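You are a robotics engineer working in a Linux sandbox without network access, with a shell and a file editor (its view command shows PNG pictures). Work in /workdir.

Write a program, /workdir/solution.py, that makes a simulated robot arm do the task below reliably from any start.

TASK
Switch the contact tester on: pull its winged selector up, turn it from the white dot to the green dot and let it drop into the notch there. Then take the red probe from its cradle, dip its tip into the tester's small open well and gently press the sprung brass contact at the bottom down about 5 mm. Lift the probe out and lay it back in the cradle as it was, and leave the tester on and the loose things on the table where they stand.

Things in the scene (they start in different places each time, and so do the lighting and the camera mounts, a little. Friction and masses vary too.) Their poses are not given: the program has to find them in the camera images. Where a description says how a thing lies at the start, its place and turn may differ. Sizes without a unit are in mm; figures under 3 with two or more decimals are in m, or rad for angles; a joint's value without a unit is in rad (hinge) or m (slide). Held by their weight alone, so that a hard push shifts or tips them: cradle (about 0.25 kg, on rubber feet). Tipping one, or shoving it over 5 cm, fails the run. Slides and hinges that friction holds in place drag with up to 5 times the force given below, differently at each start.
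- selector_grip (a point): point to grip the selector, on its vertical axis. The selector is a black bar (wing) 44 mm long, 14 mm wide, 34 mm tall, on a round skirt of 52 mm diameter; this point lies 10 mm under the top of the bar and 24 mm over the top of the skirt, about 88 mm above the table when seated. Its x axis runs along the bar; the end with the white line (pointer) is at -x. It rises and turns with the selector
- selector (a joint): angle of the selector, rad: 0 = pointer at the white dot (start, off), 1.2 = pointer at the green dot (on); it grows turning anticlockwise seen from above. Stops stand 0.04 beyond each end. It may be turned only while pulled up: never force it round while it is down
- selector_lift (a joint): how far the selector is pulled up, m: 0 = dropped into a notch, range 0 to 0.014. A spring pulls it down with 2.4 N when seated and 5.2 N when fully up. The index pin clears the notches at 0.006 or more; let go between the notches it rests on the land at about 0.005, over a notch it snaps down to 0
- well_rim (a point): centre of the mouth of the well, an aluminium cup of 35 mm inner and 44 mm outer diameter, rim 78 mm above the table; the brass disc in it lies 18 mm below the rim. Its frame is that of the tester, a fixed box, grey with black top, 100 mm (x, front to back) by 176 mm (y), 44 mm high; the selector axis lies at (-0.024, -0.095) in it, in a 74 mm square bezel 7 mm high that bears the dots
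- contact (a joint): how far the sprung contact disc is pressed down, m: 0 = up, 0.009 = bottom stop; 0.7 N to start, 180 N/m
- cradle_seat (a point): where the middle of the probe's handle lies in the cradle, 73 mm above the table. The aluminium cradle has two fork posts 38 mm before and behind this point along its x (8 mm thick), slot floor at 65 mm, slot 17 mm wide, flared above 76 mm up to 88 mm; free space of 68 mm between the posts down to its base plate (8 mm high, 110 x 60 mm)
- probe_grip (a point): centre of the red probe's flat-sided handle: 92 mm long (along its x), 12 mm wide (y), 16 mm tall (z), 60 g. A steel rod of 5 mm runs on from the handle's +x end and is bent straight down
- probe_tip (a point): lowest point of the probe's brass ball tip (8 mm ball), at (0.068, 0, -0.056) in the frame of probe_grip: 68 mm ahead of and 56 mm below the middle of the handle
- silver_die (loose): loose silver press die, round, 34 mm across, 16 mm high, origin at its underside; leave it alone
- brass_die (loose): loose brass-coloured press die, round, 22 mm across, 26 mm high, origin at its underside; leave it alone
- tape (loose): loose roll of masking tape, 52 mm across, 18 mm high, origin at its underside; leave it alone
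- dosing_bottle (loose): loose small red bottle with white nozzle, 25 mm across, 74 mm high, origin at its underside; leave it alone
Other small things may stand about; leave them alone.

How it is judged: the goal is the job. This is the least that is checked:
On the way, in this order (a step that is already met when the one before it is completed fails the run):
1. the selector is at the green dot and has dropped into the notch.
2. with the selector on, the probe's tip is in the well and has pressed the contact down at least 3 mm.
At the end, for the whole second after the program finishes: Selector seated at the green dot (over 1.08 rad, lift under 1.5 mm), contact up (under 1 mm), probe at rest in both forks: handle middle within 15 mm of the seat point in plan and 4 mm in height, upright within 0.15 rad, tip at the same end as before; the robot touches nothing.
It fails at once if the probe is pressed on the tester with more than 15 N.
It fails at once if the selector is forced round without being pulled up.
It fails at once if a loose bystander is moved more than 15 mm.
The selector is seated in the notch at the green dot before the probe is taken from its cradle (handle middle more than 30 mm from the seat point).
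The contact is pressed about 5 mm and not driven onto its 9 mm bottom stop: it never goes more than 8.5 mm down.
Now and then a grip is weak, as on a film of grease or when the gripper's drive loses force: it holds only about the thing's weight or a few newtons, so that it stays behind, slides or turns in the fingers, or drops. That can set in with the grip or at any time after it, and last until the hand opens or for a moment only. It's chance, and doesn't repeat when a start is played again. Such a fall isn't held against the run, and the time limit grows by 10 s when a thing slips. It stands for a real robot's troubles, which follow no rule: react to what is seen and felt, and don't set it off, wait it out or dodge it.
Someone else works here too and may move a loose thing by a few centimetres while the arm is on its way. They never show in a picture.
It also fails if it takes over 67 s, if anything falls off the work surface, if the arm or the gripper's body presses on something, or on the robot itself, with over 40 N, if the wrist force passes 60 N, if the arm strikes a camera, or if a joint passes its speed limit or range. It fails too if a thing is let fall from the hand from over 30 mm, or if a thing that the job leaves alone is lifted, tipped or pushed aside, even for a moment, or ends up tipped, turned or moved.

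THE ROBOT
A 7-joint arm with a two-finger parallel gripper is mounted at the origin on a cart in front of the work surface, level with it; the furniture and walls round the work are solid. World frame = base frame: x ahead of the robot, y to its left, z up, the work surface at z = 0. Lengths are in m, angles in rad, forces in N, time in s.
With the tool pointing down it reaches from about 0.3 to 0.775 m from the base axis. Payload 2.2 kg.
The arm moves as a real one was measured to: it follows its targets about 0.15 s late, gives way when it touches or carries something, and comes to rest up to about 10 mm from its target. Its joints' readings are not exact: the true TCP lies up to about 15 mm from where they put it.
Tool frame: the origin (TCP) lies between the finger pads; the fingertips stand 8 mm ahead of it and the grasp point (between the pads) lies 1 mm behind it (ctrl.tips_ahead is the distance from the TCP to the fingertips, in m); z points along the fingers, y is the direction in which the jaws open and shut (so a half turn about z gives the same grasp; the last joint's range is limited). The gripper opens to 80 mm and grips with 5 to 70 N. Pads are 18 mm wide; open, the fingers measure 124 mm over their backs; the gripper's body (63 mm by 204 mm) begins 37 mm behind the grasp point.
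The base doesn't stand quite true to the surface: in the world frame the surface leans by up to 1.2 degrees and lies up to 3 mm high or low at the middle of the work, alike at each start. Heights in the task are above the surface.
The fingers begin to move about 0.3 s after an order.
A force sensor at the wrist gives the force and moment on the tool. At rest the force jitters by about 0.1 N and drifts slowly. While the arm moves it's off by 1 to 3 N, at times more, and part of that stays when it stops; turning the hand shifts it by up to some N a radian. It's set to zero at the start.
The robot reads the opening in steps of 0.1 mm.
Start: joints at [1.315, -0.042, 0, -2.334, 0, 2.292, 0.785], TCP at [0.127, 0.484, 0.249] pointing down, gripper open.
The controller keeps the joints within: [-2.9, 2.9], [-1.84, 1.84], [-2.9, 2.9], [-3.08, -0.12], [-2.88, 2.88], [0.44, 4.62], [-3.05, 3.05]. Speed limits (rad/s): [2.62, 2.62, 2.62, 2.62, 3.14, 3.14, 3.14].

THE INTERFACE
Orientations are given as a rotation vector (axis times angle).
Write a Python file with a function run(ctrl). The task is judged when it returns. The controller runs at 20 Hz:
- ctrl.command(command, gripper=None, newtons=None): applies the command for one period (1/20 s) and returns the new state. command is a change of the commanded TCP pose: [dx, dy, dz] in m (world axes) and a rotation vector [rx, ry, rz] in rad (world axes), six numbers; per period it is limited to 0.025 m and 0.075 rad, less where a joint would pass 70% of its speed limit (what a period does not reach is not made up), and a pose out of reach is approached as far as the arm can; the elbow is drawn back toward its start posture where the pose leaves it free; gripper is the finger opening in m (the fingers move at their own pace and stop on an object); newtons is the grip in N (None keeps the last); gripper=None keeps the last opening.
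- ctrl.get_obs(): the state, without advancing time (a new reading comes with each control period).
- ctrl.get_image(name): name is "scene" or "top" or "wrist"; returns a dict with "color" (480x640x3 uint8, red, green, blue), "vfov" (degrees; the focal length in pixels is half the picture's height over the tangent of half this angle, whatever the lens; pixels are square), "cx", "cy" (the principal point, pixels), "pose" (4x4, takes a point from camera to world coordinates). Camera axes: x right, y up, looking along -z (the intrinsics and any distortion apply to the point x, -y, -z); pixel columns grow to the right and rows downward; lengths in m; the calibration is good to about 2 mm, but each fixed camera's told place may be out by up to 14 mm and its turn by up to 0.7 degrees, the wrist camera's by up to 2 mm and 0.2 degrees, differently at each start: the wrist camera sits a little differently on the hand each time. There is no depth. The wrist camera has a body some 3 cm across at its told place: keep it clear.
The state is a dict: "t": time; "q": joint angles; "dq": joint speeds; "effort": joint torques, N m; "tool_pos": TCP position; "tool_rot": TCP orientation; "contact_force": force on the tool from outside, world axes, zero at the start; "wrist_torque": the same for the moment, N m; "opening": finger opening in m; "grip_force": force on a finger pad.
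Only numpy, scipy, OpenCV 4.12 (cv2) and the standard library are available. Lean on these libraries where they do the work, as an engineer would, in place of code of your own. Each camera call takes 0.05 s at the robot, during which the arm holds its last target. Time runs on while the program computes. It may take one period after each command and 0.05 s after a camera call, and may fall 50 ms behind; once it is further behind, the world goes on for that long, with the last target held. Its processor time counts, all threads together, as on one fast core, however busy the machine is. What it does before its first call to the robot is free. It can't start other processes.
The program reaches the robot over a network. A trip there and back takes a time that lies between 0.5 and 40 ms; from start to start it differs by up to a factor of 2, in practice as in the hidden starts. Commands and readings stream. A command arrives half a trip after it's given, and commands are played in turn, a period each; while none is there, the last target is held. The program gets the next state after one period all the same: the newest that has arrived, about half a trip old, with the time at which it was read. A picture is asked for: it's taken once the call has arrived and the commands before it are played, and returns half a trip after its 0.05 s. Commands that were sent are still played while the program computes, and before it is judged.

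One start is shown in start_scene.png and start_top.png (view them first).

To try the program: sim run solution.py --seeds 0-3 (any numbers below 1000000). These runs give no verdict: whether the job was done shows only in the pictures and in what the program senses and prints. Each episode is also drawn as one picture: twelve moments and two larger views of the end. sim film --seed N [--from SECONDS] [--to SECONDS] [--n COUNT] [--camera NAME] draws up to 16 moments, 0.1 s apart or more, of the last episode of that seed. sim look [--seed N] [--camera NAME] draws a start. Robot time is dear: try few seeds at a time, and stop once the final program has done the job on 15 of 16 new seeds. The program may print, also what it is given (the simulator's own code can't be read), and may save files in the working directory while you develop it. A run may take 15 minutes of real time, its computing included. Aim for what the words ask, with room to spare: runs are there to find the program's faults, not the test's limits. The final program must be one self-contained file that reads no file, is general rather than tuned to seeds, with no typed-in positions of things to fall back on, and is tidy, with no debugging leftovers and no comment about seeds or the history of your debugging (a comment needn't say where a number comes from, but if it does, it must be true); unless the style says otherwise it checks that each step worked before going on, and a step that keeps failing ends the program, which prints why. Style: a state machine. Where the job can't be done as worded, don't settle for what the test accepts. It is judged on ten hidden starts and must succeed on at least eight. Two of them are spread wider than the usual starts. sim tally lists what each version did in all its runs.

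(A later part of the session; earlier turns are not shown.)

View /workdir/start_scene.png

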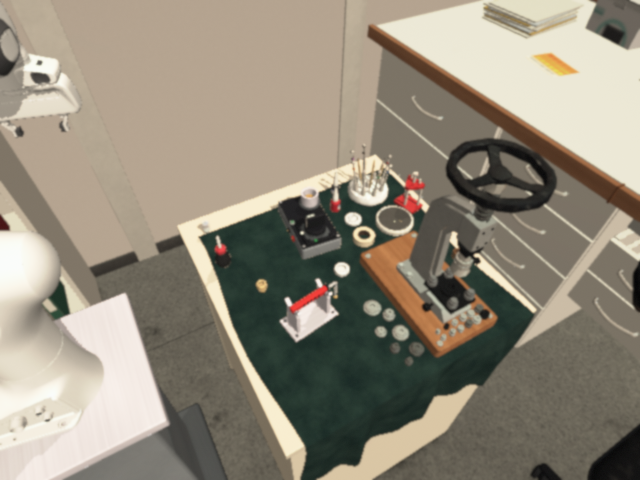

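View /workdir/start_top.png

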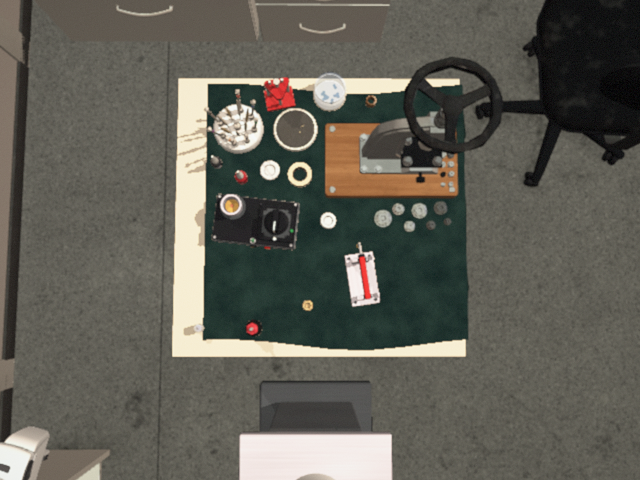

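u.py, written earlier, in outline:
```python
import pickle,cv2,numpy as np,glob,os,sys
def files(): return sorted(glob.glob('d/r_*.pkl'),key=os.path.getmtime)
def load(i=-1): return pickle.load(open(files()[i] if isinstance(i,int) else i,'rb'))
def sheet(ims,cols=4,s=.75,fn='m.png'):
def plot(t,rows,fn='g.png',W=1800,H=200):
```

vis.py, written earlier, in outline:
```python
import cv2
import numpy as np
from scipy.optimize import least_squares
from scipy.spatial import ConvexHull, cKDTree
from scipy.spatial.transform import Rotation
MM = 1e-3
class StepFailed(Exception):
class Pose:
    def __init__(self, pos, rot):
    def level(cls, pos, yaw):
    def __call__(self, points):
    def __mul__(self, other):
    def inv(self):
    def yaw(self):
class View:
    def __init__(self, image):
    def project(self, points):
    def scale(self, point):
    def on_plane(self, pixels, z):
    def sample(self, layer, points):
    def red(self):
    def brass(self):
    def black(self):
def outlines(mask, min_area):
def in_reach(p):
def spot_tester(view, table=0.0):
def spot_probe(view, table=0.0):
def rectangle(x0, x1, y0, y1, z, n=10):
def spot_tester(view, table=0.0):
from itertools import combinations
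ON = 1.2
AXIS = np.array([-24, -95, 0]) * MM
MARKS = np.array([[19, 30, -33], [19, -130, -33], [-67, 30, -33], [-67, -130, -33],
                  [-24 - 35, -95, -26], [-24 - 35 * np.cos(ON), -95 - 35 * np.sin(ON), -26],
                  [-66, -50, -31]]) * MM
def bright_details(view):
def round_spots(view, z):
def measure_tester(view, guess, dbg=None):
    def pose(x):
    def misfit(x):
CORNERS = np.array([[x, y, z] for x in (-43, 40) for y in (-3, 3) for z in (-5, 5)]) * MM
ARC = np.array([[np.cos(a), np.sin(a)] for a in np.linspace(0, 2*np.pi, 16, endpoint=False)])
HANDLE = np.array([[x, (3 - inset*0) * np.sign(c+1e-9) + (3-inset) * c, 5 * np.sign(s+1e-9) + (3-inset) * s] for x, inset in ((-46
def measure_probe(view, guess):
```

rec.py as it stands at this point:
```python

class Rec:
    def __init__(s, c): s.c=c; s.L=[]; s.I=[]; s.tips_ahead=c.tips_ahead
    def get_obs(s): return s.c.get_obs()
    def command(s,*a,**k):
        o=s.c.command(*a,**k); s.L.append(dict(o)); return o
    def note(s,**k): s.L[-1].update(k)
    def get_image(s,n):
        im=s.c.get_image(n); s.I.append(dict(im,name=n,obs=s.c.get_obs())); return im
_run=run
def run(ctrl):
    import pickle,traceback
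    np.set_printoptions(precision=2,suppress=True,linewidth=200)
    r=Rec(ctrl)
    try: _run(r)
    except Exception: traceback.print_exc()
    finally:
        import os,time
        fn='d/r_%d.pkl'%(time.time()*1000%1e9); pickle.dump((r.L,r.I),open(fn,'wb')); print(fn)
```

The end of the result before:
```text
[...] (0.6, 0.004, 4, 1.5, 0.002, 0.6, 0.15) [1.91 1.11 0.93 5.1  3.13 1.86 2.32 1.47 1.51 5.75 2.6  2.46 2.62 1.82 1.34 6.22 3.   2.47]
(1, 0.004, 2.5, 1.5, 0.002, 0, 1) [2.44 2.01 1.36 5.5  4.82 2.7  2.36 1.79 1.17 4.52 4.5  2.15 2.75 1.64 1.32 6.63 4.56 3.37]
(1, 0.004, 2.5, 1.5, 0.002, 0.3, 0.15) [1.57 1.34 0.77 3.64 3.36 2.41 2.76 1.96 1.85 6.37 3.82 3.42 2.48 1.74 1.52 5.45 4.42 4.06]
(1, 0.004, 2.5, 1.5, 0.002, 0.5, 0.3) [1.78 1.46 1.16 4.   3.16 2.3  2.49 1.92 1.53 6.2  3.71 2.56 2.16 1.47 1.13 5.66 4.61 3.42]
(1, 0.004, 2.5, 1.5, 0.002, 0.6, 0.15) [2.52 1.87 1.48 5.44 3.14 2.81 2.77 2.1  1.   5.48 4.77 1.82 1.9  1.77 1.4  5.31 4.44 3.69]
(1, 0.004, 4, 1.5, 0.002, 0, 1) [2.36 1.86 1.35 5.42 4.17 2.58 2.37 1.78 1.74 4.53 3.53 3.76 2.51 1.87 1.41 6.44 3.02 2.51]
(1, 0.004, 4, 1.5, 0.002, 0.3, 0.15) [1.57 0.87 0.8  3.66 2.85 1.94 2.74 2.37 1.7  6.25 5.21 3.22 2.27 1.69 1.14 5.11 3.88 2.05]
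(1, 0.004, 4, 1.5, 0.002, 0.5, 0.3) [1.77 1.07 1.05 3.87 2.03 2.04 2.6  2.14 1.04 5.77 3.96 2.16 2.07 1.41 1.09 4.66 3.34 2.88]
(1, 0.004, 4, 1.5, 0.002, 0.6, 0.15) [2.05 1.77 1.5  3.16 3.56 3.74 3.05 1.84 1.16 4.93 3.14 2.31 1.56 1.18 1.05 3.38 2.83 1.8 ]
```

```bash
cd /workdir; sim tally; python3 -c "
from u import *
L,I=load()
z=lambda i,x,y,w,h,s:cv2.resize(I[i]['color'][y:y+h,x:x+w,::-1],None,fx=s,fy=s,interpolation=cv2.INTER_CUBIC)
a=np.hstack([z(i,275,45,160,160,4) for i in (17,22,28)]);b=np.hstack([z(i,235,100,256,320,2.5) for i in (13,14,31)])
cv2.imwrite('m.png',np.vstack([a,b]))"
```

View /workdir/m.png

```text
version 1, p0.py: 1 runs, on seeds 1; peak wrist force 0 N, highest fall 0 mm, largest shift of a thing to be left alone 0 mm
version 2, p1.py: 1 runs, on seeds 1; peak wrist force 1 N, highest fall 0 mm, largest shift of a thing to be left alone 0 mm
version 3, p2.py: 1 runs, on seeds 1; peak wrist force 12 N, highest fall 0 mm, largest shift of a thing to be left alone 0 mm
The program as it stands hasn't run.
```

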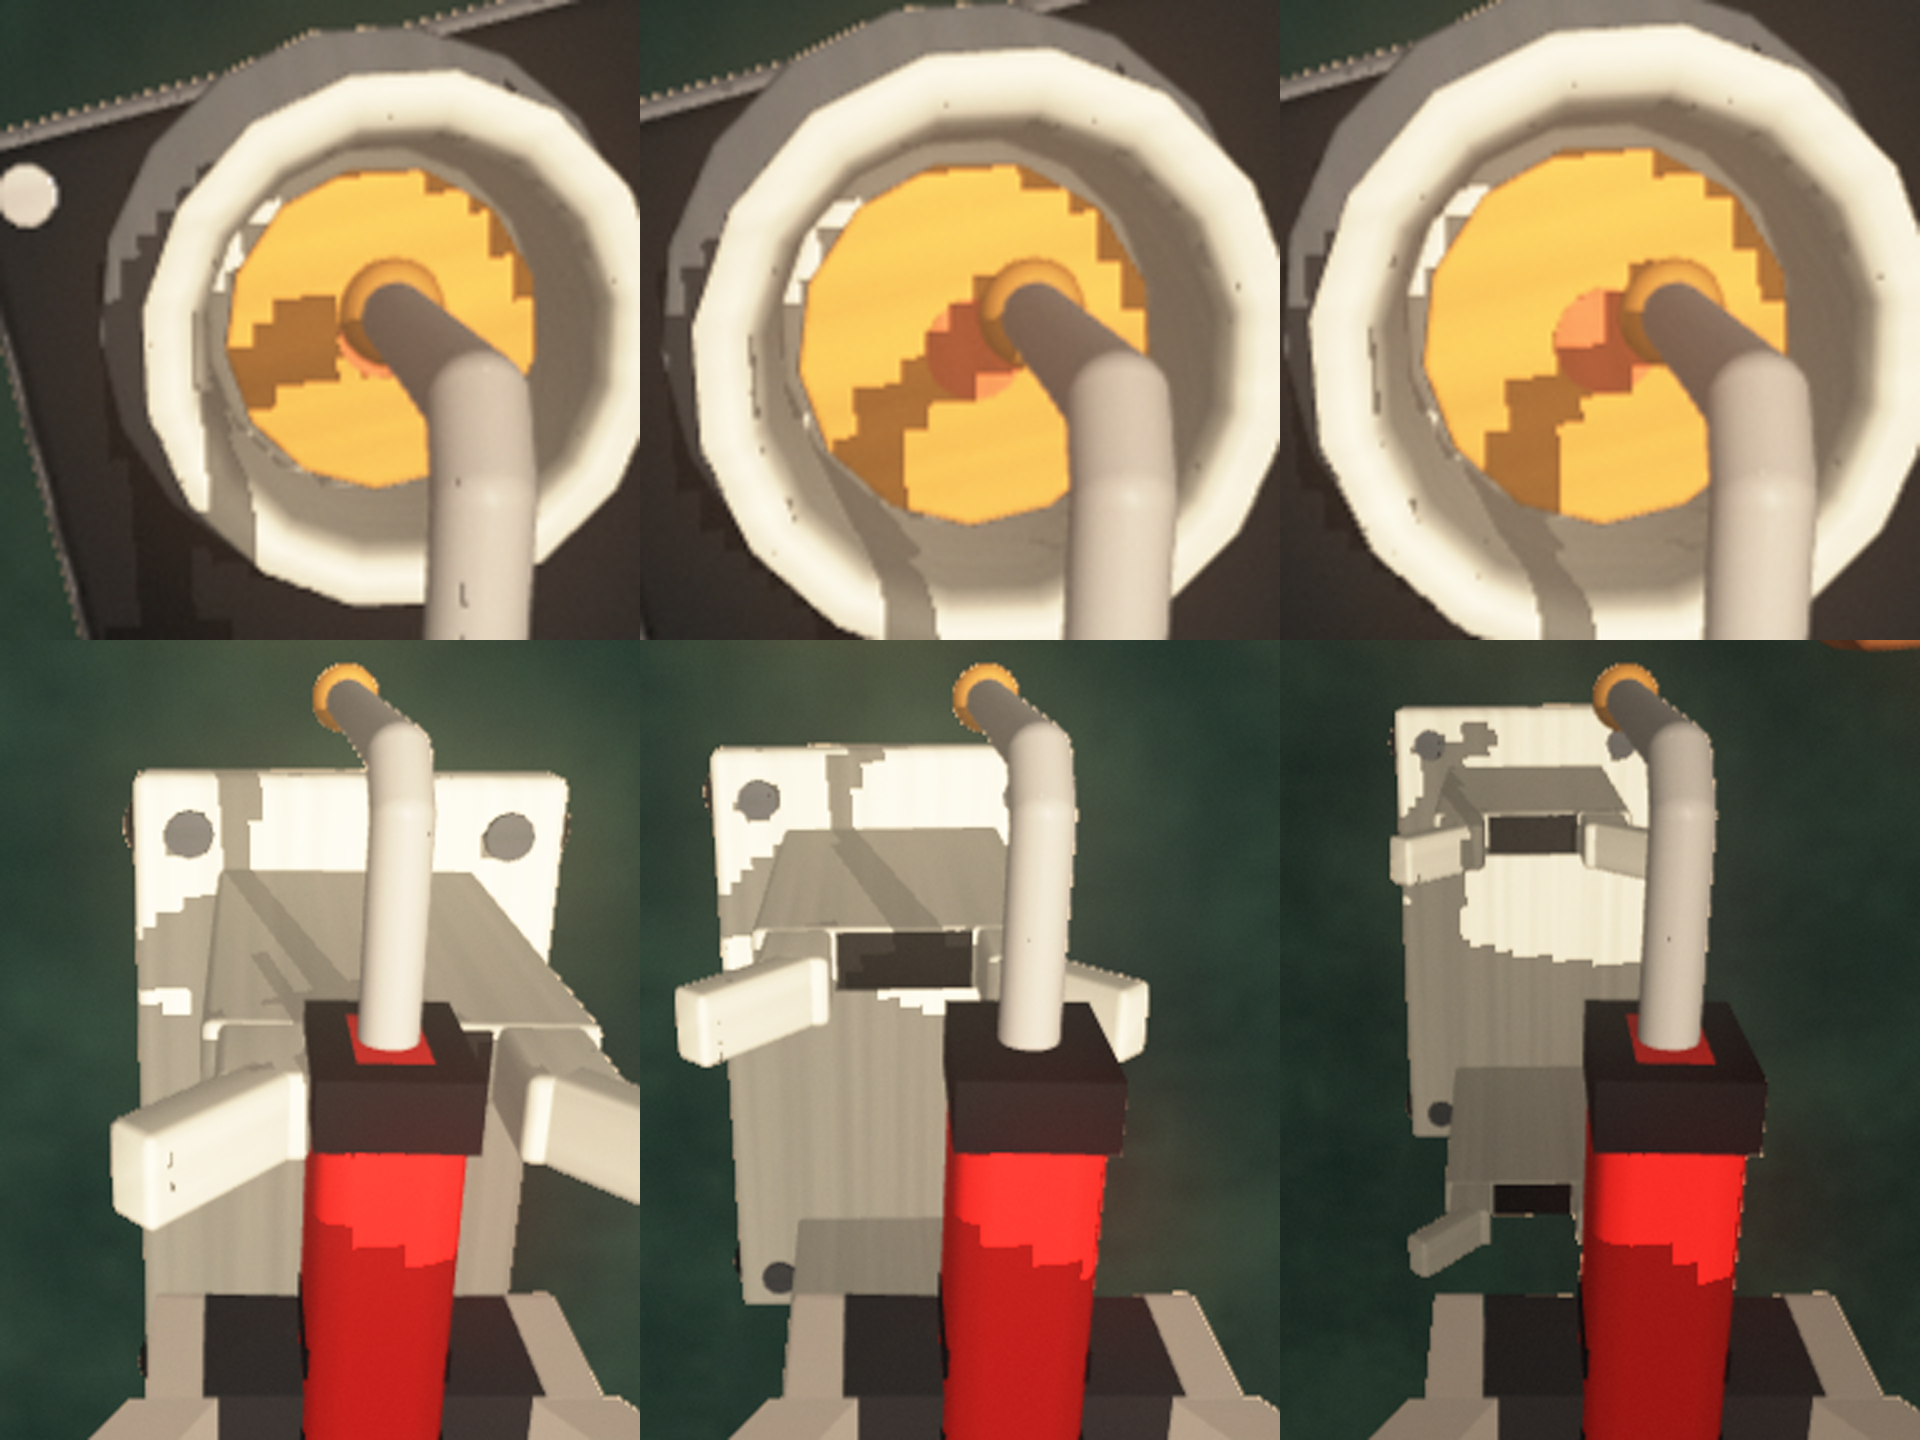

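```bash
cd /workdir; cat >> vis.py <<'E'

def measure_disc(view, centre):
    """Centre and radius that the brass disc seems to have if it lies at the height of `centre`."""
    r, g, b = cv2.split(cv2.GaussianBlur(view.rgb, (0, 0), 0.7))
    gold = 1 - b / np.maximum(r, 30)
    angles = np.linspace(0, 2 * np.pi, 168, endpoint=False)
    spokes = np.c_[np.cos(angles), np.sin(angles), 0 * angles]
    radii = np.arange(6, 22, 0.1) * MM
    for _ in range(2):
        profile = view.sample(gold, centre + spokes[:, None] * radii[:, None])
        inside = np.percentile(profile[:, :30], 60)
        level = (inside + np.percentile(profile[:, -50:], 40)) / 2
        first = np.argmax(profile < level, axis=1)
        ok = first > 0
        a, b = (profile[ok, first[ok] + i] for i in (-1, 0))
        edge = centre[:2] + spokes[ok, :2] * (radii[first[ok] - 1] + 0.1 * MM * (a - level) / (a - b))[:, None]
        def misfit(x):
            return np.linalg.norm(edge / MM - x[:2], axis=1) - x[2]
        fit = least_squares(misfit, np.r_[centre[:2] / MM, 14], loss="cauchy", f_scale=0.5)
        edge = edge[np.abs(fit.fun) < 0.7]
        fit = least_squares(misfit, fit.x)
        centre = np.r_[fit.x[:2] * MM, centre[2]]
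    return centre, fit.x[2] * MM, len(edge), fit.fun.std(), inside, level
E
cat > t3.py <<'E'
from u import *
from vis import *
L,I=load()
for i in range(15,30):
    v=View(I[i]);c,r,*x=measure_disc(v,np.array([.579,-.1055,.0829-.018]));H=v.eye[2]-c[2]
    if i==15:r0=r
    print(i,'%.2f'%I[i]['obs']['t'],c*1e3,'r %.3f depth %.2f'%(r*1e3,H*(r0/r-1)*1e3),'nominal %.2f'%((.0829-.018+.055-I[i]['obs']['tool_pos'][2])*1e3),np.array(x),I[i]['obs']['contact_force'],I[i]['obs']['wrist_torque']*100)
E
python3 t3.py
```

```text
15 31.68 [395.59 876.57  64.9 ] r 14.000 depth 0.00 nominal -54.15 [ 0. nan  0.  0.] [-0.6  -1.34 -1.88] [-12.07   0.19  -0.79]
16 34.24 [ 580.75 -104.14   64.9 ] r 14.423 depth -5.65 nominal -53.99 [133.     0.13   0.63   0.41] [-1.04  0.42  0.18] [ 4.6  -2.    0.75]
17 36.36 [ 580.78 -103.41   64.9 ] r 14.383 depth -4.26 nominal -21.30 [129.     0.13   0.63   0.41] [-0.39 -0.67  0.07] [ 1.02 -2.59  0.96]
18 38.73 [ 580.61 -102.92   64.9 ] r 14.364 depth -3.67 nominal -6.24 [146.     0.13   0.63   0.41] [-0.79  0.33  0.02] [ 0.03 -2.33  0.26]
19 39.05 [ 580.71 -102.98   64.9 ] r 14.364 depth -3.66 nominal -5.95 [126.     0.14   0.63   0.41] [-1.39  0.38 -1.39] [-6.7  -0.62 -0.79]
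20 39.38 [ 580.69 -102.94   64.9 ] r 14.349 depth -3.44 nominal -1.97 [130.     0.14   0.63   0.41] [-0.73  1.47 -0.56] [ 6.21 -2.83 -0.53]
21 39.69 [ 580.69 -102.91   64.9 ] r 14.377 depth -3.70 nominal -3.05 [116.     0.13   0.63   0.4 ] [-0.13 -0.86  0.32] [-9.66 -5.66 -0.09]
22 40.02 [ 580.71 -102.92   64.9 ] r 14.362 depth -3.53 nominal -1.45 [120.     0.13   0.63   0.41] [-0.7   0.27 -1.55] [ 7.08 -2.11  1.91]
23 40.33 [ 580.72 -102.87   64.9 ] r 14.371 depth -3.61 nominal -1.31 [121.     0.14   0.63   0.41] [-0.38 -0.7   0.15] [-7.37  0.54  0.55]
24 40.66 [ 580.68 -102.88   64.9 ] r 14.366 depth -3.55 nominal -0.28 [128.     0.13   0.63   0.41] [-0.7  -0.44 -1.43] [ 6.58 -4.58  0.17]
25 40.98 [ 580.71 -102.85   64.9 ] r 14.375 depth -3.60 nominal 0.27 [123.     0.12   0.63   0.41] [-0.11 -0.14  1.33] [-8.98 -1.63 -1.44]
26 41.30 [ 580.68 -102.85   64.9 ] r 14.362 depth -3.46 nominal 1.42 [128.     0.12   0.63   0.41] [0.26 0.96 0.5 ] [ 7.75 -3.74  0.72]
27 41.62 [ 580.73 -102.81   64.9 ] r 14.367 depth -3.48 nominal 2.36 [120.     0.13   0.63   0.41] [-1.13 -0.39 -1.12] [-6.94 -1.95 -1.63]
28 41.94 [ 580.69 -102.79   64.9 ] r 14.357 depth -3.36 nominal 3.47 [126.     0.13   0.63   0.41] [-0.44  0.98  0.29] [ 7.71 -3.41 -0.46]
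29 43.76 [ 580.78 -102.91   64.9 ] r 14.384 depth -3.59 nominal 3.87 [126.     0.12   0.63   0.41] [-1.3   0.17  1.2 ] [ 3.88 -4.61 -0.31]
numpy/_core/_methods.py:222: RuntimeWarning: Degrees of freedom <= 0 for slice
  ret = _var(a, axis=axis, dtype=dtype, out=out, ddof=ddof,
numpy/_core/_methods.py:180: RuntimeWarning: invalid value encountered in divide
  arrmean = um.true_divide(arrmean, div, out=arrmean,
numpy/_core/_methods.py:214: RuntimeWarning: invalid value encountered in scalar divide
  ret = ret.dtype.type(ret / rcount)
```

```bash
cd /workdir; cat > solution.py <<'E'
"""Switch the contact tester on, press its contact with the probe and lay the probe back.

The top camera finds the tester and the probe roughly.  Everything finer is measured with the
wrist camera from close by, so that the arm's joint errors drop out.  A state machine runs the
job; each state checks its own result and names the state that recovers from its failure.
"""
from collections import Counter, deque
from enum import Enum, auto
from itertools import combinations, product

import cv2
import numpy as np
from scipy.optimize import least_squares
from scipy.spatial import ConvexHull
from scipy.spatial.transform import Rotation

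MM = 1e-3
PERIOD = 0.05

# The tester, in its own frame, whose origin is the mouth of the well.
RIM_HEIGHT = 78 * MM
DISC = np.array([0, 0, -18]) * MM
SELECTOR_GRIP = np.array([-24, -95, 10]) * MM
SELECTOR_WIDTH = 14 * MM
SELECTOR_ON = 1.2
POINTER_MIDDLE = np.array([-12.3, 0, 10.3]) * MM    # in the selector's frame
POINTER_INNER_X = -3 * MM
MARKS = np.array([
    [19, 30, -33], [19, -130, -33], [-67, 30, -33], [-67, -130, -33],    # lid screws
    [-59, -95, -26], [-36.7, -127.6, -26], [-66, -50, -31],              # white dot, green dot, lamp
]) * MM

# The probe, in the frame of its handle.
SEAT_HEIGHT = 73 * MM
HANDLE_WIDTH = 12 * MM
PROBE_TIP = np.array([68, 0, -56]) * MM
PROBE_GRIP = np.array([10, 0, -1]) * MM             # ahead of the middle, as the rod adds weight there
COLLAR_EDGE = np.array([[39, -6, 8.7], [39, 6, 8.7]]) * MM
HANDLE = np.array([[x, y * (3 + r * np.cos(a)), z * (5 + r * np.sin(a))]
                   for x, r in ((-46, 1), (-44, 3), (46, 3))
                   for y, z, a in product((-1, 1), (-1, 1), np.linspace(0, np.pi / 2, 5))]) * MM

# How the job is done.
OPENING = 38 * MM
GRIP_FORCE = 40
PULL = 10.5 * MM
PULL_NEEDED = 7.5 * MM
PRESS_DEPTH = 5 * MM
CARRY_HEIGHT = 105 * MM                             # of the handle over its seat
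MAX_TRIES = 5


class StepFailed(Exception):
    """A step did not have the result it should have."""


def require(condition, complaint):
    if not condition:
        raise StepFailed(complaint)


# ---------------------------------------------------------------------------------- geometry

class Pose:
    """A rigid transform; calling it maps points from its frame to the parent frame."""

    def __init__(self, pos, rot=Rotation.identity()):
        self.pos, self.rot = np.array(pos, float), rot

    @classmethod
    def level(cls, pos, yaw):
        return cls(pos, Rotation.from_euler("z", yaw))

    @classmethod
    def of(cls, x):
        """The pose with x, y, z, roll, pitch and yaw as given."""
        return cls(x[:3], Rotation.from_euler("xyz", x[3:6]))

    def __call__(self, points):
        return np.asarray(points) @ self.rot.as_matrix().T + self.pos

    def __mul__(self, other):
        return Pose(self(other.pos), self.rot * other.rot)

    def inv(self):
        return Pose(-self.rot.inv().apply(self.pos), self.rot.inv())

    @property
    def yaw(self):
        return self.rot.as_euler("xyz")[2]

    def twist_to(self, other):
        return np.r_[other.pos - self.pos, (other.rot * self.rot.inv()).as_rotvec()]

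    def moved(self, twist):
        return Pose(self.pos + twist[:3], Rotation.from_rotvec(twist[3:]) * self.rot)

    def raised(self, height):
        return Pose(self.pos + [0, 0, height], self.rot)

    def station(self, x, y, z):
        """A level pose with this pose's heading, at an offset given in mm."""
        return Pose.level(self(np.array([x, y, z]) * MM), self.yaw)


def rectangle(x0, x1, y0, y1, z, per_side=10):
    """Points along the edge of a level rectangle given in mm."""
    corners = np.array([[x0, y0, z], [x1, y0, z], [x1, y1, z], [x0, y1, z], [x0, y0, z]]) * MM
    shares = (np.arange(per_side)[:, None] + 0.5) / per_side
    return np.concatenate([a + shares * (b - a) for a, b in zip(corners, corners[1:])])


def turned(points, yaws):
    """The points turned about z by each of the angles."""
    return points @ Rotation.from_euler("z", yaws[:, None]).as_matrix().transpose(0, 2, 1)


def in_reach(point):
    return point[0] > 0.2 and 0.28 < np.hypot(point[0], point[1]) < 0.8


# ------------------------------------------------------------------------------------ vision

class View:
    """A picture and its camera; the camera's frame has x right, y down and z ahead."""

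    def __init__(self, image, camera=None):
        self.image = image
        self.rgb = image["color"].astype(np.float32)
        self.focal = self.rgb.shape[0] / 2 / np.tan(np.radians(image["vfov"]) / 2)
        self.centre = np.array([image["cx"], image["cy"]])
        told = image["pose"]
        self.camera = camera or Pose(told[:3, 3], Rotation.from_matrix(told[:3, :3] * [1, -1, -1]))
        self.eye, self.axes = self.camera.pos, self.camera.rot.as_matrix()

    def project(self, points):
        local = (points - self.eye) @ self.axes
        return self.centre + self.focal * local[..., :2] / local[..., 2:]

    def on_plane(self, pixels, value, axis=2):
        """Where the pixels' rays meet the plane on which a coordinate has the given value."""
        rays = (pixels - self.centre) / self.focal @ self.axes[:, :2].T + self.axes[:, 2]
        return self.eye + rays * (value - self.eye[axis]) / rays[..., axis, None]

    def plan(self, pixels, z):
        return self.on_plane(pixels, z)[:, :2].astype(np.float32)

    def sample(self, layer, points):
        pixels = self.project(points).astype(np.float32)
        values = cv2.remap(layer.astype(np.float32), pixels.reshape(-1, *pixels.shape[-2:]), None,
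                           cv2.INTER_LINEAR, borderMode=cv2.BORDER_REPLICATE)
        return values.reshape(pixels.shape[:-1])

    def channels(self, blur):
        return cv2.split(cv2.GaussianBlur(self.rgb, (0, 0), blur))

    def red(self):
        r, g, b = cv2.split(self.rgb)
        return (r > 2.1 * np.maximum(g, b)) & (r > 50)

    def bright_details(self):
        grey = self.image["color"].max(axis=2)
        mask = cv2.morphologyEx(grey, cv2.MORPH_TOPHAT, np.ones((37, 37), np.uint8)) > 40
        speck = cv2.getStructuringElement(cv2.MORPH_ELLIPSE, (5, 5))
        return cv2.morphologyEx(mask.astype(np.uint8), cv2.MORPH_OPEN, speck)


def outlines(mask, min_area):
    found, _ = cv2.findContours(mask.astype(np.uint8), cv2.RETR_LIST, cv2.CHAIN_APPROX_NONE)
    return [c[:, 0] for c in found if -cv2.contourArea(c, oriented=True) >= min_area]


def centroid(outline):
    moments = cv2.moments(outline)
    return np.array([moments["m10"], moments["m01"]]) / moments["m00"]


def bar_of(plan):
    """Middle, length, width and heading (within a quarter turn of x) of an oblong outline."""
    box = cv2.boxPoints(cv2.minAreaRect(plan))
    across, along = sorted(np.diff(box[:3], axis=0), key=np.linalg.norm)
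    heading = (np.arctan2(along[1], along[0]) + np.pi / 2) % np.pi - np.pi / 2
    return box.mean(axis=0), np.linalg.norm(along), np.linalg.norm(across), heading


def spot_tester(view):
    """Rough pose of the tester: a brass disc in the corner of a dark lid with cloth around it."""
    r, g, b = view.channels(1)
    cloth = np.clip((g - r) / 12, -0.3, 1) * (g < 130)
    not_lid = cloth + (g >= 130)
    lid = np.r_[rectangle(-68, 20, -132, 32, -34), rectangle(-55, 0, -115, -30, -34)]
    lid = lid[np.hypot(lid[:, 0], lid[:, 1]) > 32 * MM]
    yaws = np.radians(np.arange(-90, 90, 2))
    lids, surrounds = turned(lid, yaws), turned(rectangle(-86, 38, -150, 50, -50), yaws)
    best, tester = 0.3, None
    for yellowness in (25, 45, 65):
        for outline in outlines(np.minimum(r, g) - b > yellowness, 20):
            middle, length, width, _ = bar_of(view.plan(outline, RIM_HEIGHT + DISC[2]))
            if in_reach(middle) and width > 12 * MM and length < 48 * MM:
                rim = np.r_[middle, RIM_HEIGHT]
                score = (view.sample(cloth, surrounds + rim).mean(axis=1)
                         - view.sample(not_lid, lids + rim).mean(axis=1))
                if score.max() > best:
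                    best, tester = score.max(), Pose.level(rim, yaws[score.argmax()])
    require(tester, "the tester is not in sight")
    return tester


def spot_probe(view, z):
    """Rough pose of the probe, whose handle lies at height z: a red bar of the right size."""
    bars = [bar_of(view.plan(outline, z + 5 * MM)) for outline in outlines(view.red(), 40)]
    bars = [bar for bar in bars if in_reach(bar[0]) and 60 * MM < bar[1] < 110 * MM and bar[2] < 26 * MM]
    require(bars, "the probe is not in sight")
    middle, _, _, heading = min(bars, key=lambda bar: abs(bar[1] - 85 * MM))
    return Pose.level(np.r_[middle, z], heading)


def measure_tester(view, guess):
    """Pose of the tester from the round marks on its lid."""
    lid = guess(MARKS[0])[2]
    spots = []
    for outline in outlines(view.bright_details(), 20):
        plan = view.plan(outline, lid) / MM
        _, radius = cv2.minEnclosingCircle(plan)
        if 1.5 < radius < 7 and cv2.contourArea(plan) > 0.72 * np.pi * radius ** 2:
            spots.append(centroid(outline))
    require(len(spots) >= 4, "the marks on the tester are not in sight")
    spots = np.array(spots)

    # Lay each pair of screws on each fitting pair of spots; plan points are complex numbers.
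    seen = view.plan(spots, lid) @ [1, 1j]
    expected = view.plan(view.project(guess(MARKS)), lid) @ [1, 1j]
    gaps = np.ones((len(MARKS), len(seen)))
    for i, j in combinations(range(4), 2):
        stretch = (seen - seen[:, None]) / (expected[j] - expected[i])
        for a, b in np.argwhere((abs(stretch - 1) < 0.3) & (abs(seen - expected[i]) < 0.07)[:, None]):
            trial = abs((seen[a] + stretch[a, b] * (expected - expected[i]))[:, None] - seen)
            gaps = min(gaps, trial, key=lambda g: np.minimum(g.min(axis=1), 4 * MM).sum())
    found = gaps.min(axis=1) < 4 * MM
    require(found.sum() >= 4, "the marks on the tester do not match")
    marks, pixels = MARKS[found], spots[gaps.argmin(axis=1)[found]]

    def misfit(x):
        return np.r_[(view.project(Pose.of(x)(marks)) - pixels).ravel(), x[3:5] / 0.04]

    fit = least_squares(misfit, np.r_[guess.pos, 0, 0, guess.yaw], loss="soft_l1", f_scale=0.5)
    require(np.median(abs(fit.fun)) < 1, "the marks on the tester fit badly")
    return Pose.of(fit.x)


def selector_pose(tester, angle, lift):
    return tester * Pose.level(SELECTOR_GRIP + [0, 0, lift], angle)


def measure_selector(view, tester):
    """Angle and lift of the selector from its white pointer line."""
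    top = tester(SELECTOR_GRIP) + [0, 0, POINTER_MIDDLE[2]]
    for outline in outlines(view.bright_details(), 60):
        plan = view.plan(outline, top[2])
        middle, length, width, _ = bar_of(plan)
        if np.linalg.norm(middle - top[:2]) < 20 * MM and 14 * MM < length < 25 * MM and width < 5.5 * MM:
            dx, dy = cv2.fitLine(plan / MM, cv2.DIST_L2, 0, 0.01, 0.01)[:2, 0]
            off_half_way = np.arctan2(dy, dx) - tester.yaw - SELECTOR_ON / 2
            angle = (off_half_way + np.pi / 2) % np.pi - np.pi / 2 + SELECTOR_ON / 2
            pixel = view.project(np.r_[middle, top[2]])
            fit = least_squares(lambda x: np.r_[
                view.project(selector_pose(tester, *x)(POINTER_MIDDLE)) - pixel, (x[0] - angle) / 0.02], [angle, 0])
            return fit.x
    raise StepFailed("the selector's pointer is not in sight")


def pointer_height(view):
    """Height in the hand's frame of the inner end of the gripped selector's pointer line."""
    for outline in outlines(view.bright_details(), 60):
        end = outline[outline[:, 1] <= outline[:, 1].min() + 1].mean(axis=0)
        _, y, z = view.on_plane(end, POINTER_INNER_X, axis=0)
        if abs(y) < 4.5 * MM and -8 * MM < z < 18 * MM:
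            return z
    raise StepFailed("the selector's pointer is not between the fingers")


def fit_handle(view, start, free):
    """Fit the handle to its red outline, varying only the `free` ones of the seven figures:
    x, y, z, roll, pitch, yaw, and the pixels by which the outline falls short of the true edge."""
    middle = view.project(Pose.of(start).pos)
    found = outlines(view.red(), 800)
    require(found, "the probe is not in sight")
    outline = max(found, key=lambda c: cv2.pointPolygonTest(c, tuple(middle), True))
    outline = outline[(outline > 1).all(axis=1) & (outline < np.array(view.rgb.shape[1::-1]) - 2).all(axis=1)][::2]

    def complete(values):
        x = np.array(start, float)
        x[free] = values
        return x

    def misfit(values):
        x = complete(values)
        pose = Pose.of(x)
        sides = ConvexHull(view.project(pose(HANDLE))).equations
        right, left = view.project(pose(COLLAR_EDGE))
        ahead = np.array([right[1] - left[1], left[0] - right[0]]) / np.linalg.norm(right - left)
        outside = np.c_[outline @ sides[:, :2].T + sides[:, 2], (outline - left) @ ahead]
        return outside.max(axis=1) + x[6]

    scale = np.array([MM, MM, MM, 0.02, 0.02, 0.02, 0.5])[free]
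    fit = least_squares(misfit, np.array(start)[free], x_scale=scale, loss="soft_l1", f_scale=3, max_nfev=15)
    fit = least_squares(misfit, fit.x, x_scale=scale, loss="cauchy", f_scale=0.7, max_nfev=15, xtol=1e-4, ftol=1e-4)
    return complete(fit.x), np.median(abs(fit.fun))


def measure_probe(view, z):
    """Pose of the probe lying level with its handle near height z."""
    rough = spot_probe(view, z)
    x, misfit = fit_handle(view, np.r_[rough.pos, 0, 0, rough.yaw, 0.5], [0, 1, 2, 5, 6])
    require(misfit < 1, "the probe's outline does not fit")
    return Pose.of(x)


def measure_cradle(view, guess):
    """Pose of the empty cradle's seat, from the dark floors of its slots and its bright base plate."""
    def edges(margin):
        slots = [rectangle(x - 4 - margin, x + 4 + margin, -8 - margin, 8 + margin, -8, 6) for x in (-38, 38)]
        return np.concatenate(slots + [rectangle(-55 + margin, 55 - margin, -30 + margin, 30 - margin, -65)])

    seat, score = guess, 0
    for step, count, turns in ((3.5, 14, 4), (1.2, 4, 3), (0.4, 4, 3)):
        shade = np.log(view.channels(step / 2 + 0.4)[0] + 15)
        shifts = np.arange(-count, count + 1) * step * MM
        places = seat.pos + np.array(list(product(shifts, shifts, [0])))
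        yaws = seat.yaw + np.arange(-turns, turns + 1) * step * 0.02
        bright, dark = (view.sample(shade, places[:, None, None] + turned(edges(side * (0.5 + 0.6 * step)), yaws))
                        for side in (1, -1))
        scores = np.clip(bright - dark, 0, 0.7).mean(axis=2)
        place, yaw = np.unravel_index(scores.argmax(), scores.shape)
        seat, score = Pose.level(places[place], yaws[yaw]), scores.max()
    require(score > 0.25, "the cradle is not in sight")
    return seat


def measure_disc(view, centre):
    """Centre and radius that the brass disc appears to have at the height of `centre`."""
    r, _, b = view.channels(0.7)
    brass = 1 - b / np.maximum(r, 30)
    spokes = turned(np.array([[1.0, 0, 0]]), np.linspace(0, 2 * np.pi, 168, endpoint=False))[:, 0]
    radii = np.arange(7, 22, 0.1)

    def misfit(x):
        return np.linalg.norm(edge - x[:2], axis=1) - x[2]

    for _ in range(2):
        profiles = view.sample(brass, centre + spokes[:, None] * radii[:, None] * MM)
        level = (np.percentile(profiles[:, :30], 60) + np.percentile(profiles[:, -50:], 40)) / 2
        first_out = np.argmax(profiles < level, axis=1)
        crossing = first_out > 0
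        require(crossing.sum() > 60, "the contact disc is not in sight")
        inner, outer = (profiles[crossing, first_out[crossing] + i] for i in (-1, 0))
        reach = radii[first_out[crossing]] - 0.1 * (level - outer) / (inner - outer)
        edge = spokes[crossing, :2] * reach[:, None]
        fit = least_squares(misfit, [0, 0, 14], loss="cauchy", f_scale=0.5)
        edge = edge[abs(fit.fun) < 0.7]
        require(len(edge) > 50 and 12 < fit.x[2] < 17, "the contact disc's outline does not fit")
        x, y, radius = least_squares(misfit, fit.x).x * MM
        centre = centre + [x, y, 0]
    return centre, radius


# ------------------------------------------------------------------------------------ motion

class Arm:
    """Moves the hand, whose frame is the tool's turned so that z is up when the fingers point down.

    Friction leaves each joint short of its target, so the command is the goal plus a trim per
    joint.  The trim leans the way the goal moves, and integrates what error remains.
    """

    FLIP = Rotation.from_euler("x", np.pi)
    # Modified Denavit-Hartenberg parameters: a, d and alpha in quarter turns.
    LINKS = ((0, 0.333, 0), (0, 0, -1), (0, 0.316, 1), (0.0825, 0, 1), (-0.0825, 0.384, -1), (0, 0, 1), (0.088, 0, 1))
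    FRICTION = np.array([0, 7, 0, 5.5, 8, 16, 11]) * 1e-3    # rad; kept under the real dead band
    FREE = np.ones(6)
    ON_A_SHAFT = np.array([0, 0, 1, 0, 0, 1])

    def __init__(self, ctrl):
        self.ctrl = ctrl
        self.obs = ctrl.get_obs()
        self.goal = self.sent = self.pose
        self.recent_goals = deque([self.goal], maxlen=5)
        self.trim = np.zeros(7)
        self.steered = self.FREE    # the directions in which errors are corrected
        self.mount = self.pose.inv() * self.look().camera

    @property
    def pose(self):
        return Pose(self.obs["tool_pos"], Rotation.from_rotvec(self.obs["tool_rot"]) * self.FLIP)

    @property
    def force(self):
        return np.array(self.obs["contact_force"])

    def look(self, camera="wrist"):
        return View(self.ctrl.get_image(camera))

    def in_hand(self, view):
        """A wrist view in the hand's frame."""
        return View(view.image, self.mount)

    def jacobian(self):
        frame, columns = np.eye(4), []
        for (a, d, sa), angle in zip(self.LINKS, self.obs["q"]):
            ca, c, s = 1 - abs(sa), np.cos(angle), np.sin(angle)
            frame = frame @ [[c, -s, 0, a], [s * ca, c * ca, -sa, -sa * d], [s * sa, c * sa, ca, ca * d], [0, 0, 0, 1]]
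            columns.append(np.r_[np.cross(frame[:3, 2], self.obs["tool_pos"] - frame[:3, 3]), frame[:3, 2]])
        return np.transpose(columns)

    def step(self, goal=None, **grip):
        """One control period toward the goal."""
        goal = goal or self.goal
        jacobian = self.jacobian()
        to_joints = np.linalg.pinv(jacobian)
        advance = to_joints @ self.goal.twist_to(goal)
        self.trim += (self.FRICTION * np.sign(advance) - self.trim) * np.minimum(1, abs(advance) / 0.004)
        self.goal = goal
        self.recent_goals.append(goal)
        due = self.recent_goals[0]
        miss = to_joints @ (self.pose.twist_to(due) * self.steered)
        stuck = (abs(self.obs["dq"]) < 0.006) & (self.FRICTION > 0)
        gain = np.where(stuck, 4, 1.5) / (1 + (np.linalg.norm(goal.pos - due.pos) / (2 * MM)) ** 2)
        self.trim = np.clip(self.trim + gain * PERIOD * miss, -0.05, 0.05)
        nudge = np.clip(2 * miss, -0.4 * self.FRICTION, 0.4 * self.FRICTION)
        change = self.sent.twist_to(goal.moved(jacobian @ (self.trim + nudge)))
        change /= max(1, np.linalg.norm(change[:3]) / 0.024, np.linalg.norm(change[3:]) / 0.072)
        self.sent = self.sent.moved(change)
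        self.obs = self.ctrl.command(change, **grip)

    def halt(self):
        self.goal = self.pose
        self.recent_goals.extend([self.goal] * self.recent_goals.maxlen)
        self.trim[:] = 0
        self.step()

    def move(self, goal, speed=0.35, within=1.2 * MM, max_force=12, watch=None, **grip):
        """Move straight to the goal and come to rest.  Halts and fails if the hand meets more than
        max_force or if `watch`, which is called every period, fails."""
        start, way, force_before = self.goal, self.goal.twist_to(goal), self.force
        distance, angle = np.linalg.norm(way[:3]), np.linalg.norm(way[3:])
        steps = int(max(1.7 * distance / speed, 1.55 * angle, 3 * np.sqrt(distance), 0.2) / PERIOD) + 1
        try:
            for i in range(1, steps + 26):
                s = min(1, i / steps)
                self.step(start.moved(way * s ** 3 * (10 - 15 * s + 6 * s * s)), **grip)
                require(np.linalg.norm(self.force - force_before) < max_force, "the hand met something")
                if watch:
                    watch()
                if i > steps + 2 and self.at_rest(within):
                    break
        except StepFailed:
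            self.halt()
            raise
        require(np.linalg.norm(self.error()[:3]) < within + 6 * MM, "the hand did not reach its goal")

    def error(self):
        return self.pose.twist_to(self.goal) * self.steered

    def at_rest(self, within):
        error, speed = self.error(), (self.jacobian() @ self.obs["dq"])[:3]
        return (np.linalg.norm(error[:3]) < within and np.linalg.norm(error[3:]) < 10 * within
                and np.linalg.norm(speed) < 4 * MM + 3 * within)

    def close(self, width):
        """Grip something of the given width."""
        for _ in range(30):
            before = self.obs["opening"]
            self.step(gripper=0, newtons=GRIP_FORCE)
            if self.obs["opening"] < width + 4 * MM and abs(self.obs["opening"] - before) < 0.15 * MM:
                break
        self.step()
        require(self.holds(width), "the fingers did not close on the thing")
        require(self.obs["grip_force"] > GRIP_FORCE / 2, "the grip is weak")

    def holds(self, width):
        return abs(self.obs["opening"] - width) < 2.5 * MM

    def open(self):
        self.steered = np.zeros(6)
        for _ in range(40):
            self.step(gripper=OPENING)
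            if self.obs["opening"] > OPENING - 8 * MM:
                break
        self.steered = self.FREE
        require(self.obs["opening"] > OPENING - 8 * MM, "the fingers did not open")


# --------------------------------------------------------------------------------------- job

class State(Enum):
    SURVEY = auto()
    APPROACH_TESTER = auto()
    INSPECT_SELECTOR = auto()
    GRIP_SELECTOR = auto()
    PULL_SELECTOR = auto()
    TURN_SELECTOR = auto()
    SEAT_SELECTOR = auto()
    RELEASE_SELECTOR = auto()
    FIND_PROBE = auto()
    GRIP_PROBE = auto()
    LIFT_PROBE = auto()
    CARRY_TO_WELL = auto()
    PRESS_CONTACT = auto()
    LEAVE_WELL = auto()
    CARRY_TO_CRADLE = auto()
    LAY_PROBE = auto()
    RELEASE_PROBE = auto()
    INSPECT_PROBE = auto()
    DONE = auto()


RECOVERY = {
    State.SURVEY: State.SURVEY,
    State.APPROACH_TESTER: State.SURVEY,
    State.INSPECT_SELECTOR: State.APPROACH_TESTER,
    State.GRIP_SELECTOR: State.RELEASE_SELECTOR,
    State.PULL_SELECTOR: State.RELEASE_SELECTOR,
    State.TURN_SELECTOR: State.RELEASE_SELECTOR,
    State.SEAT_SELECTOR: State.RELEASE_SELECTOR,
    State.RELEASE_SELECTOR: State.RELEASE_SELECTOR,
    State.FIND_PROBE: State.FIND_PROBE,
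    State.GRIP_PROBE: State.RELEASE_PROBE,
    State.LIFT_PROBE: State.CARRY_TO_CRADLE,
    State.CARRY_TO_WELL: State.CARRY_TO_CRADLE,
    State.PRESS_CONTACT: State.LEAVE_WELL,
    State.LEAVE_WELL: State.LEAVE_WELL,
    State.CARRY_TO_CRADLE: State.CARRY_TO_CRADLE,
    State.LAY_PROBE: State.CARRY_TO_CRADLE,
    State.RELEASE_PROBE: State.RELEASE_PROBE,
    State.INSPECT_PROBE: State.FIND_PROBE,
}


class Job:
    """Each state is the method of the same name; it returns the next state or raises StepFailed."""

    def __init__(self, ctrl):
        self.arm = Arm(ctrl)
        self.home = self.arm.pose
        self.tester = self.seat = None            # poses; the seat is where the probe's handle lies
        self.angle = self.lift = 0.0              # of the selector when last inspected
        self.gripped_at = self.pointer = None     # the hand's and the pointer's heights at the grip
        self.held = self.held_at_grip = None      # the handle in the hand, as fit_handle gives it
        self.last_look = 0.0
        self.pressed = False

    def run(self):
        state, tries, trouble = State.SURVEY, Counter(), "no step failed"
        while state is not State.DONE:
            tries[state] += 1
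            if tries[state] > MAX_TRIES:
                print(f"Giving up after {MAX_TRIES} tries at {state.name}: {trouble}.")
                return
            try:
                state = getattr(self, state.name.lower())()
            except StepFailed as failure:
                trouble = str(failure)
                self.report(f"{state.name} failed: {trouble}")
                state = RECOVERY[state]
        self.report("done")

    def report(self, text):
        print(f"{self.arm.obs['t']:5.1f} s  {text}")

    # -- the selector

    def survey(self):
        if np.linalg.norm(self.arm.goal.pos - self.home.pos) > 0.05:
            self.arm.move(self.home, within=10 * MM)
        view = self.arm.look("top")
        self.tester, self.seat = spot_tester(view), spot_probe(view, SEAT_HEIGHT)
        return State.APPROACH_TESTER

    def approach_tester(self):
        self.arm.move(self.tester.station(-45, -70, 110), speed=0.42, within=8 * MM, gripper=OPENING)
        self.tester = measure_tester(self.arm.look(), self.tester)
        self.seat = Pose.level([*self.seat.pos[:2], self.tester.pos[2] - RIM_HEIGHT + SEAT_HEIGHT], self.seat.yaw)
        return State.INSPECT_SELECTOR

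    def inspect_selector(self):
        self.arm.move(self.tester.station(-34, -88, 66), within=3 * MM)
        view = self.arm.look()
        self.tester = measure_tester(view, self.tester)
        self.angle, self.lift = measure_selector(view, self.tester)
        self.report(f"selector at {self.angle:.2f} rad, lifted {self.lift / MM:.1f} mm")
        if self.angle > SELECTOR_ON - 0.1 and self.lift < 2.5 * MM:
            return State.FIND_PROBE
        return State.GRIP_SELECTOR

    def hand_on_selector(self, angle, lift):
        return selector_pose(self.tester, angle, lift - 1 * MM)

    def grip_selector(self):
        grip = self.hand_on_selector(self.angle, self.lift)
        self.arm.move(grip.raised(28 * MM), within=4 * MM)
        self.arm.move(grip, speed=0.08)
        self.arm.steered = Arm.ON_A_SHAFT
        self.arm.close(SELECTOR_WIDTH)
        self.pointer = pointer_height(self.arm.in_hand(self.arm.look()))
        self.gripped_at = self.arm.pose.pos[2]
        return State.PULL_SELECTOR

    def check_pulled_up(self):
        slip = self.pointer - pointer_height(self.arm.in_hand(self.arm.look()))
        self.last_look = self.arm.obs["t"]
        lift = self.lift + self.arm.pose.pos[2] - self.gripped_at - slip
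        require(slip < 2 * MM, f"the selector slid {slip / MM:.1f} mm in the fingers")
        require(lift > PULL_NEEDED, f"the selector is only {lift / MM:.1f} mm up")

    def pull_selector(self):
        rise = PULL - self.lift + self.gripped_at - self.arm.goal.pos[2]
        self.arm.move(self.arm.goal.raised(rise), speed=0.03, max_force=22)
        self.check_pulled_up()
        return State.TURN_SELECTOR

    def turn_selector(self):
        torque_before = self.arm.obs["wrist_torque"][2]

        def watch():
            require(abs(self.arm.obs["wrist_torque"][2] - torque_before) < 0.4, "the selector resists turning")
            if self.arm.obs["t"] > self.last_look + 0.35:
                self.check_pulled_up()

        turn = Pose.level([0, 0, 0], SELECTOR_ON - self.angle)
        self.arm.move(self.arm.goal * turn, within=1.5 * MM, max_force=25, watch=watch)
        return State.SEAT_SELECTOR

    def seat_selector(self):
        self.arm.move(self.arm.goal.raised(3 * MM - PULL), speed=0.03, within=2 * MM, max_force=15)
        return State.RELEASE_SELECTOR

    def release_selector(self):
        self.arm.open()
        self.arm.move(self.arm.goal.raised(35 * MM), within=10 * MM, max_force=25)
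        return State.INSPECT_SELECTOR

    # -- the probe

    def look_at_probe(self, height, within):
        """Measure the probe from the given height in mm; returns how far it lies from the seat."""
        self.arm.move(self.seat.station(12, 0, height), within=within)
        probe = measure_probe(self.arm.look(), self.seat.pos[2])
        offset = self.seat.inv()(probe.pos)
        self.seat = probe
        return offset

    def find_probe(self):
        self.look_at_probe(90, 8 * MM)
        for _ in range(3):
            if np.linalg.norm(self.look_at_probe(45, 2.5 * MM)) < 5 * MM:
                return State.GRIP_PROBE
        raise StepFailed("the probe does not lie still")

    def grip_probe(self):
        self.arm.move(self.seat * Pose(PROBE_GRIP), speed=0.1, max_force=7)
        self.arm.steered = np.zeros(6)
        self.arm.close(HANDLE_WIDTH)
        self.arm.steered = Arm.FREE
        expected = np.r_[self.arm.pose.inv()(self.seat.pos), 0, 0, 0, 0.5]
        self.held, misfit = fit_handle(self.arm.in_hand(self.arm.look()), expected, [0, 1, 4, 5, 6])
        self.held_at_grip = self.held
        require(misfit < 1.5 and np.linalg.norm(self.held[:3] - expected[:3]) < 7 * MM,
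                "the probe does not lie in the fingers as it should")
        return State.LIFT_PROBE

    def measure_held(self, view):
        """Measure how the probe lies in the hand; returns how far its tip has shifted since the grip."""
        require(self.arm.holds(HANDLE_WIDTH), "the probe has left the fingers")
        self.held, _ = fit_handle(self.arm.in_hand(view), self.held, [0, 2, 4])
        return np.linalg.norm(Pose.of(self.held)(PROBE_TIP) - Pose.of(self.held_at_grip)(PROBE_TIP))

    def check_held(self, view):
        shift = self.measure_held(view)
        require(shift < 4 * MM, f"the probe's tip shifted {shift / MM:.0f} mm in the grip")

    def lift_probe(self):
        self.arm.move(self.arm.goal.raised(CARRY_HEIGHT), speed=0.18, within=10 * MM)
        self.check_held(self.arm.look())
        return State.CARRY_TO_WELL

    def hand_for_tip(self, point):
        """The level hand pose that puts the probe's tip at the point."""
        hand = Pose.level([0, 0, 0], self.seat.yaw)
        return Pose(point - hand(Pose.of(self.held)(PROBE_TIP)), hand.rot)

    def carry_to_well(self):
        self.arm.move(self.hand_for_tip(self.tester.pos).raised(44 * MM), within=5 * MM)
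        self.check_held(self.arm.look())
        return State.PRESS_CONTACT

    def press_contact(self):
        """Lower the tip in small steps; the disc looks the smaller the further down it is."""
        self.arm.move(self.hand_for_tip(self.tester.pos).raised(8 * MM), within=3 * MM, max_force=6)
        view = self.arm.look()
        self.check_held(view)
        disc, radius_up = measure_disc(view, self.tester(DISC))
        self.arm.move(self.hand_for_tip(disc).raised(1 * MM), speed=0.05, max_force=6)
        for _ in range(8):
            view = self.arm.look()
            self.check_held(view)
            depth = (view.eye[2] - disc[2]) * (radius_up / measure_disc(view, disc)[1] - 1)
            self.report(f"contact {depth / MM:.1f} mm down; nominal {(self.hand_for_tip(disc).pos[2]-self.arm.pose.pos[2])/MM:.1f} F {self.arm.force}")
            if depth > PRESS_DEPTH - 0.7 * MM:
                self.pressed = True
                return State.LEAVE_WELL
            drop = min(PRESS_DEPTH - depth, 3.5 * MM) + self.arm.error()[2]
            self.arm.move(self.arm.goal.raised(-drop), speed=0.012, within=0.8 * MM, max_force=5)
        raise StepFailed("the contact does not go down")

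    def rise_to(self, z):
        if self.arm.goal.pos[2] < z - 5 * MM:
            self.arm.move(self.arm.goal.raised(z - self.arm.goal.pos[2]), speed=0.18, within=10 * MM)

    def leave_well(self):
        self.rise_to(self.seat.pos[2] + CARRY_HEIGHT)
        return State.CARRY_TO_CRADLE

    def carry_to_cradle(self):
        """Stop beside the seat, where the probe does not hide the cradle, and measure the cradle."""
        if not self.arm.holds(HANDLE_WIDTH):
            return State.RELEASE_PROBE
        self.rise_to(self.seat.pos[2] + CARRY_HEIGHT)
        self.arm.move(self.seat.station(4, -22, CARRY_HEIGHT / MM), within=3 * MM)
        view = self.arm.look()
        self.measure_held(view)
        self.seat = measure_cradle(view, self.seat)
        return State.LAY_PROBE

    def lay_probe(self):
        self.arm.move(self.seat.raised(30 * MM) * Pose.of(self.held).inv(), speed=0.2, within=1.5 * MM, max_force=6)
        self.measure_held(self.arm.look())
        self.arm.move(self.seat * Pose.of(self.held).inv(), speed=0.05, max_force=7)
        return State.RELEASE_PROBE

    def release_probe(self):
        self.arm.open()
        self.rise_to(self.seat.pos[2] + 45 * MM)
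        return State.INSPECT_PROBE

    def inspect_probe(self):
        offset = self.look_at_probe(45, 2.5 * MM)
        self.report(f"probe lies {np.round(offset / MM, 1)} mm from its seat")
        require(np.linalg.norm(offset[:2]) < 8 * MM and abs(offset[2]) < 3 * MM, "the probe is not in its seat")
        return State.DONE if self.pressed else State.GRIP_PROBE


def run(ctrl):
    Job(ctrl).run()
E
cat > rec.py <<'E'

class Rec:
    def __init__(s, c): s.c=c; s.L=[]; s.I=[]; s.tips_ahead=c.tips_ahead; s.job=None; s.state=''
    def get_obs(s): return s.c.get_obs()
    def command(s,*a,**k):
        o=s.c.command(*a,**k); d=dict(o); A=s.job.arm
        d.update(goal=np.r_[A.goal.pos,A.goal.rot.as_rotvec()],trim=A.trim.copy(),state=s.state); s.L.append(d); return o
    def get_image(s,n):
        im=s.c.get_image(n); j=s.job; s.I.append(dict(im,name=n,obs=s.c.get_obs(),state=s.state,
            held=j and j.held, seat=j and j.seat and np.r_[j.seat.pos,j.seat.yaw], tester=j and j.tester and np.r_[j.tester.pos,j.tester.rot.as_euler('xyz')])); return im
def run(ctrl):
    import pickle,traceback,time
    np.set_printoptions(precision=2,suppress=True,linewidth=200)
    r=Rec(ctrl); j=r.job=Job(r); T=[]
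    def wrap(n,f):
        def g():
            r.state=n; T.append('%s %.1f'%(n[:9],j.arm.obs['t'])); return f()
        return g
    for s in State:
        n=s.name.lower()
        if hasattr(j,n): setattr(j,n,wrap(n,getattr(j,n)))
    try:
        if 'hook' in globals(): hook(j,r)
        j.run()
    except Exception: traceback.print_exc()
    finally:
        print(', '.join(T)); fn='d/r_%d.pkl'%(time.time()*1000%1e9); pickle.dump((r.L,r.I),open(fn,'wb')); print(fn)
E
cat > t4.py <<'E'
from u import *
from solution import *
import time
L,I=load()
o=I[0]['obs']
H=lambda o:Pose(o['tool_pos'],Rotation.from_rotvec(o['tool_rot'])*Arm.FLIP)
mount=H(I[4]['obs']).inv()*View(I[4]).camera
v=View(I[0]);T=spot_tester(v);P=spot_probe(v,.073)
for i in(1,2):
    v=View(I[i]);T=measure_tester(v,T);print(T.pos*1e3,measure_selector(v,T)*1e3)
print(measure_selector(View(I[9]),T)*1e3)
for i in range(4,8):print(pointer_height(View(I[i],mount))*1e3)
for i in (10,11,34):
    t0=time.time();v=View(I[i]);r=spot_probe(v,.078);x,m=fit_handle(v,np.r_[r.pos,0,0,r.yaw,.5],[0,1,2,5,6]);print(x*1e3,m,time.time()-t0)
x,m=fit_handle(View(I[13],mount),[-.01,0,.001,0,0,0,.5],[0,1,4,5,6]);print(x*1e3,m)
for i in range(14,34,3):
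    t0=time.time();y,m=fit_handle(View(I[i],mount),x,[0,2,4]);print(y*1e3,m,time.time()-t0)
for i in (15,31):
    t0=time.time();c=measure_cradle(View(I[i]),Pose.level([.57,.06,.077],0));print(c.pos*1e3,c.yaw,time.time()-t0)
E
python3 t4.py
```

```text
[ 579.49 -104.37   83.46] [ 8.89 -0.19]
[ 579.   -105.5    82.87] [-3.49 -0.11]
[1212.      1.14]
8.108033931976955
8.113766103922018
7.223272977682105
7.223272977682105
[ 591.96   42.89   82.67    0.      0.    -58.03 1323.09] 0.32521159748892003 0.03394317626953125
[ 591.7    42.8    81.79    0.      0.    -58.26 1217.86] 0.3232310477994891 0.03783369064331055
[ 592.96   46.55   82.06    0.      0.    -57.26 1213.52] 0.30727681679850827 0.03271746635437012
[ -4.04  -0.48   1.     0.   -92.79  22.31 707.69] 0.334122310096743
[  -3.7    -0.48    1.01    0.   -102.4    22.31  707.69] 0.399246690514401 0.019803524017333984
[  -3.67   -0.48    0.8     0.   -106.65   22.31  707.69] 0.4046496812305804 0.026198625564575195
[  -3.74   -0.48    0.81    0.   -104.58   22.31  707.69] 0.41366184456690025 0.023365020751953125
[  -3.72   -0.48    0.85    0.   -104.8    22.31  707.69] 0.4061123131272716 0.021101713180541992
[  -3.7    -0.48    0.77    0.   -106.46   22.31  707.69] 0.3992578111551009 0.020085811614990234
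[  -3.82   -0.48    0.79    0.   -102.63   22.31  707.69] 0.4161230243106342 0.022365331649780273
[  -3.6    -0.48    0.88    0.   -107.69   22.31  707.69] 0.3420244919030484 0.02163076400756836
[591.8  43.3  77. ] -0.054000000000000006 0.4898841381072998
[592.2  43.3  77. ] -0.054000000000000006 0.11758756637573242
```

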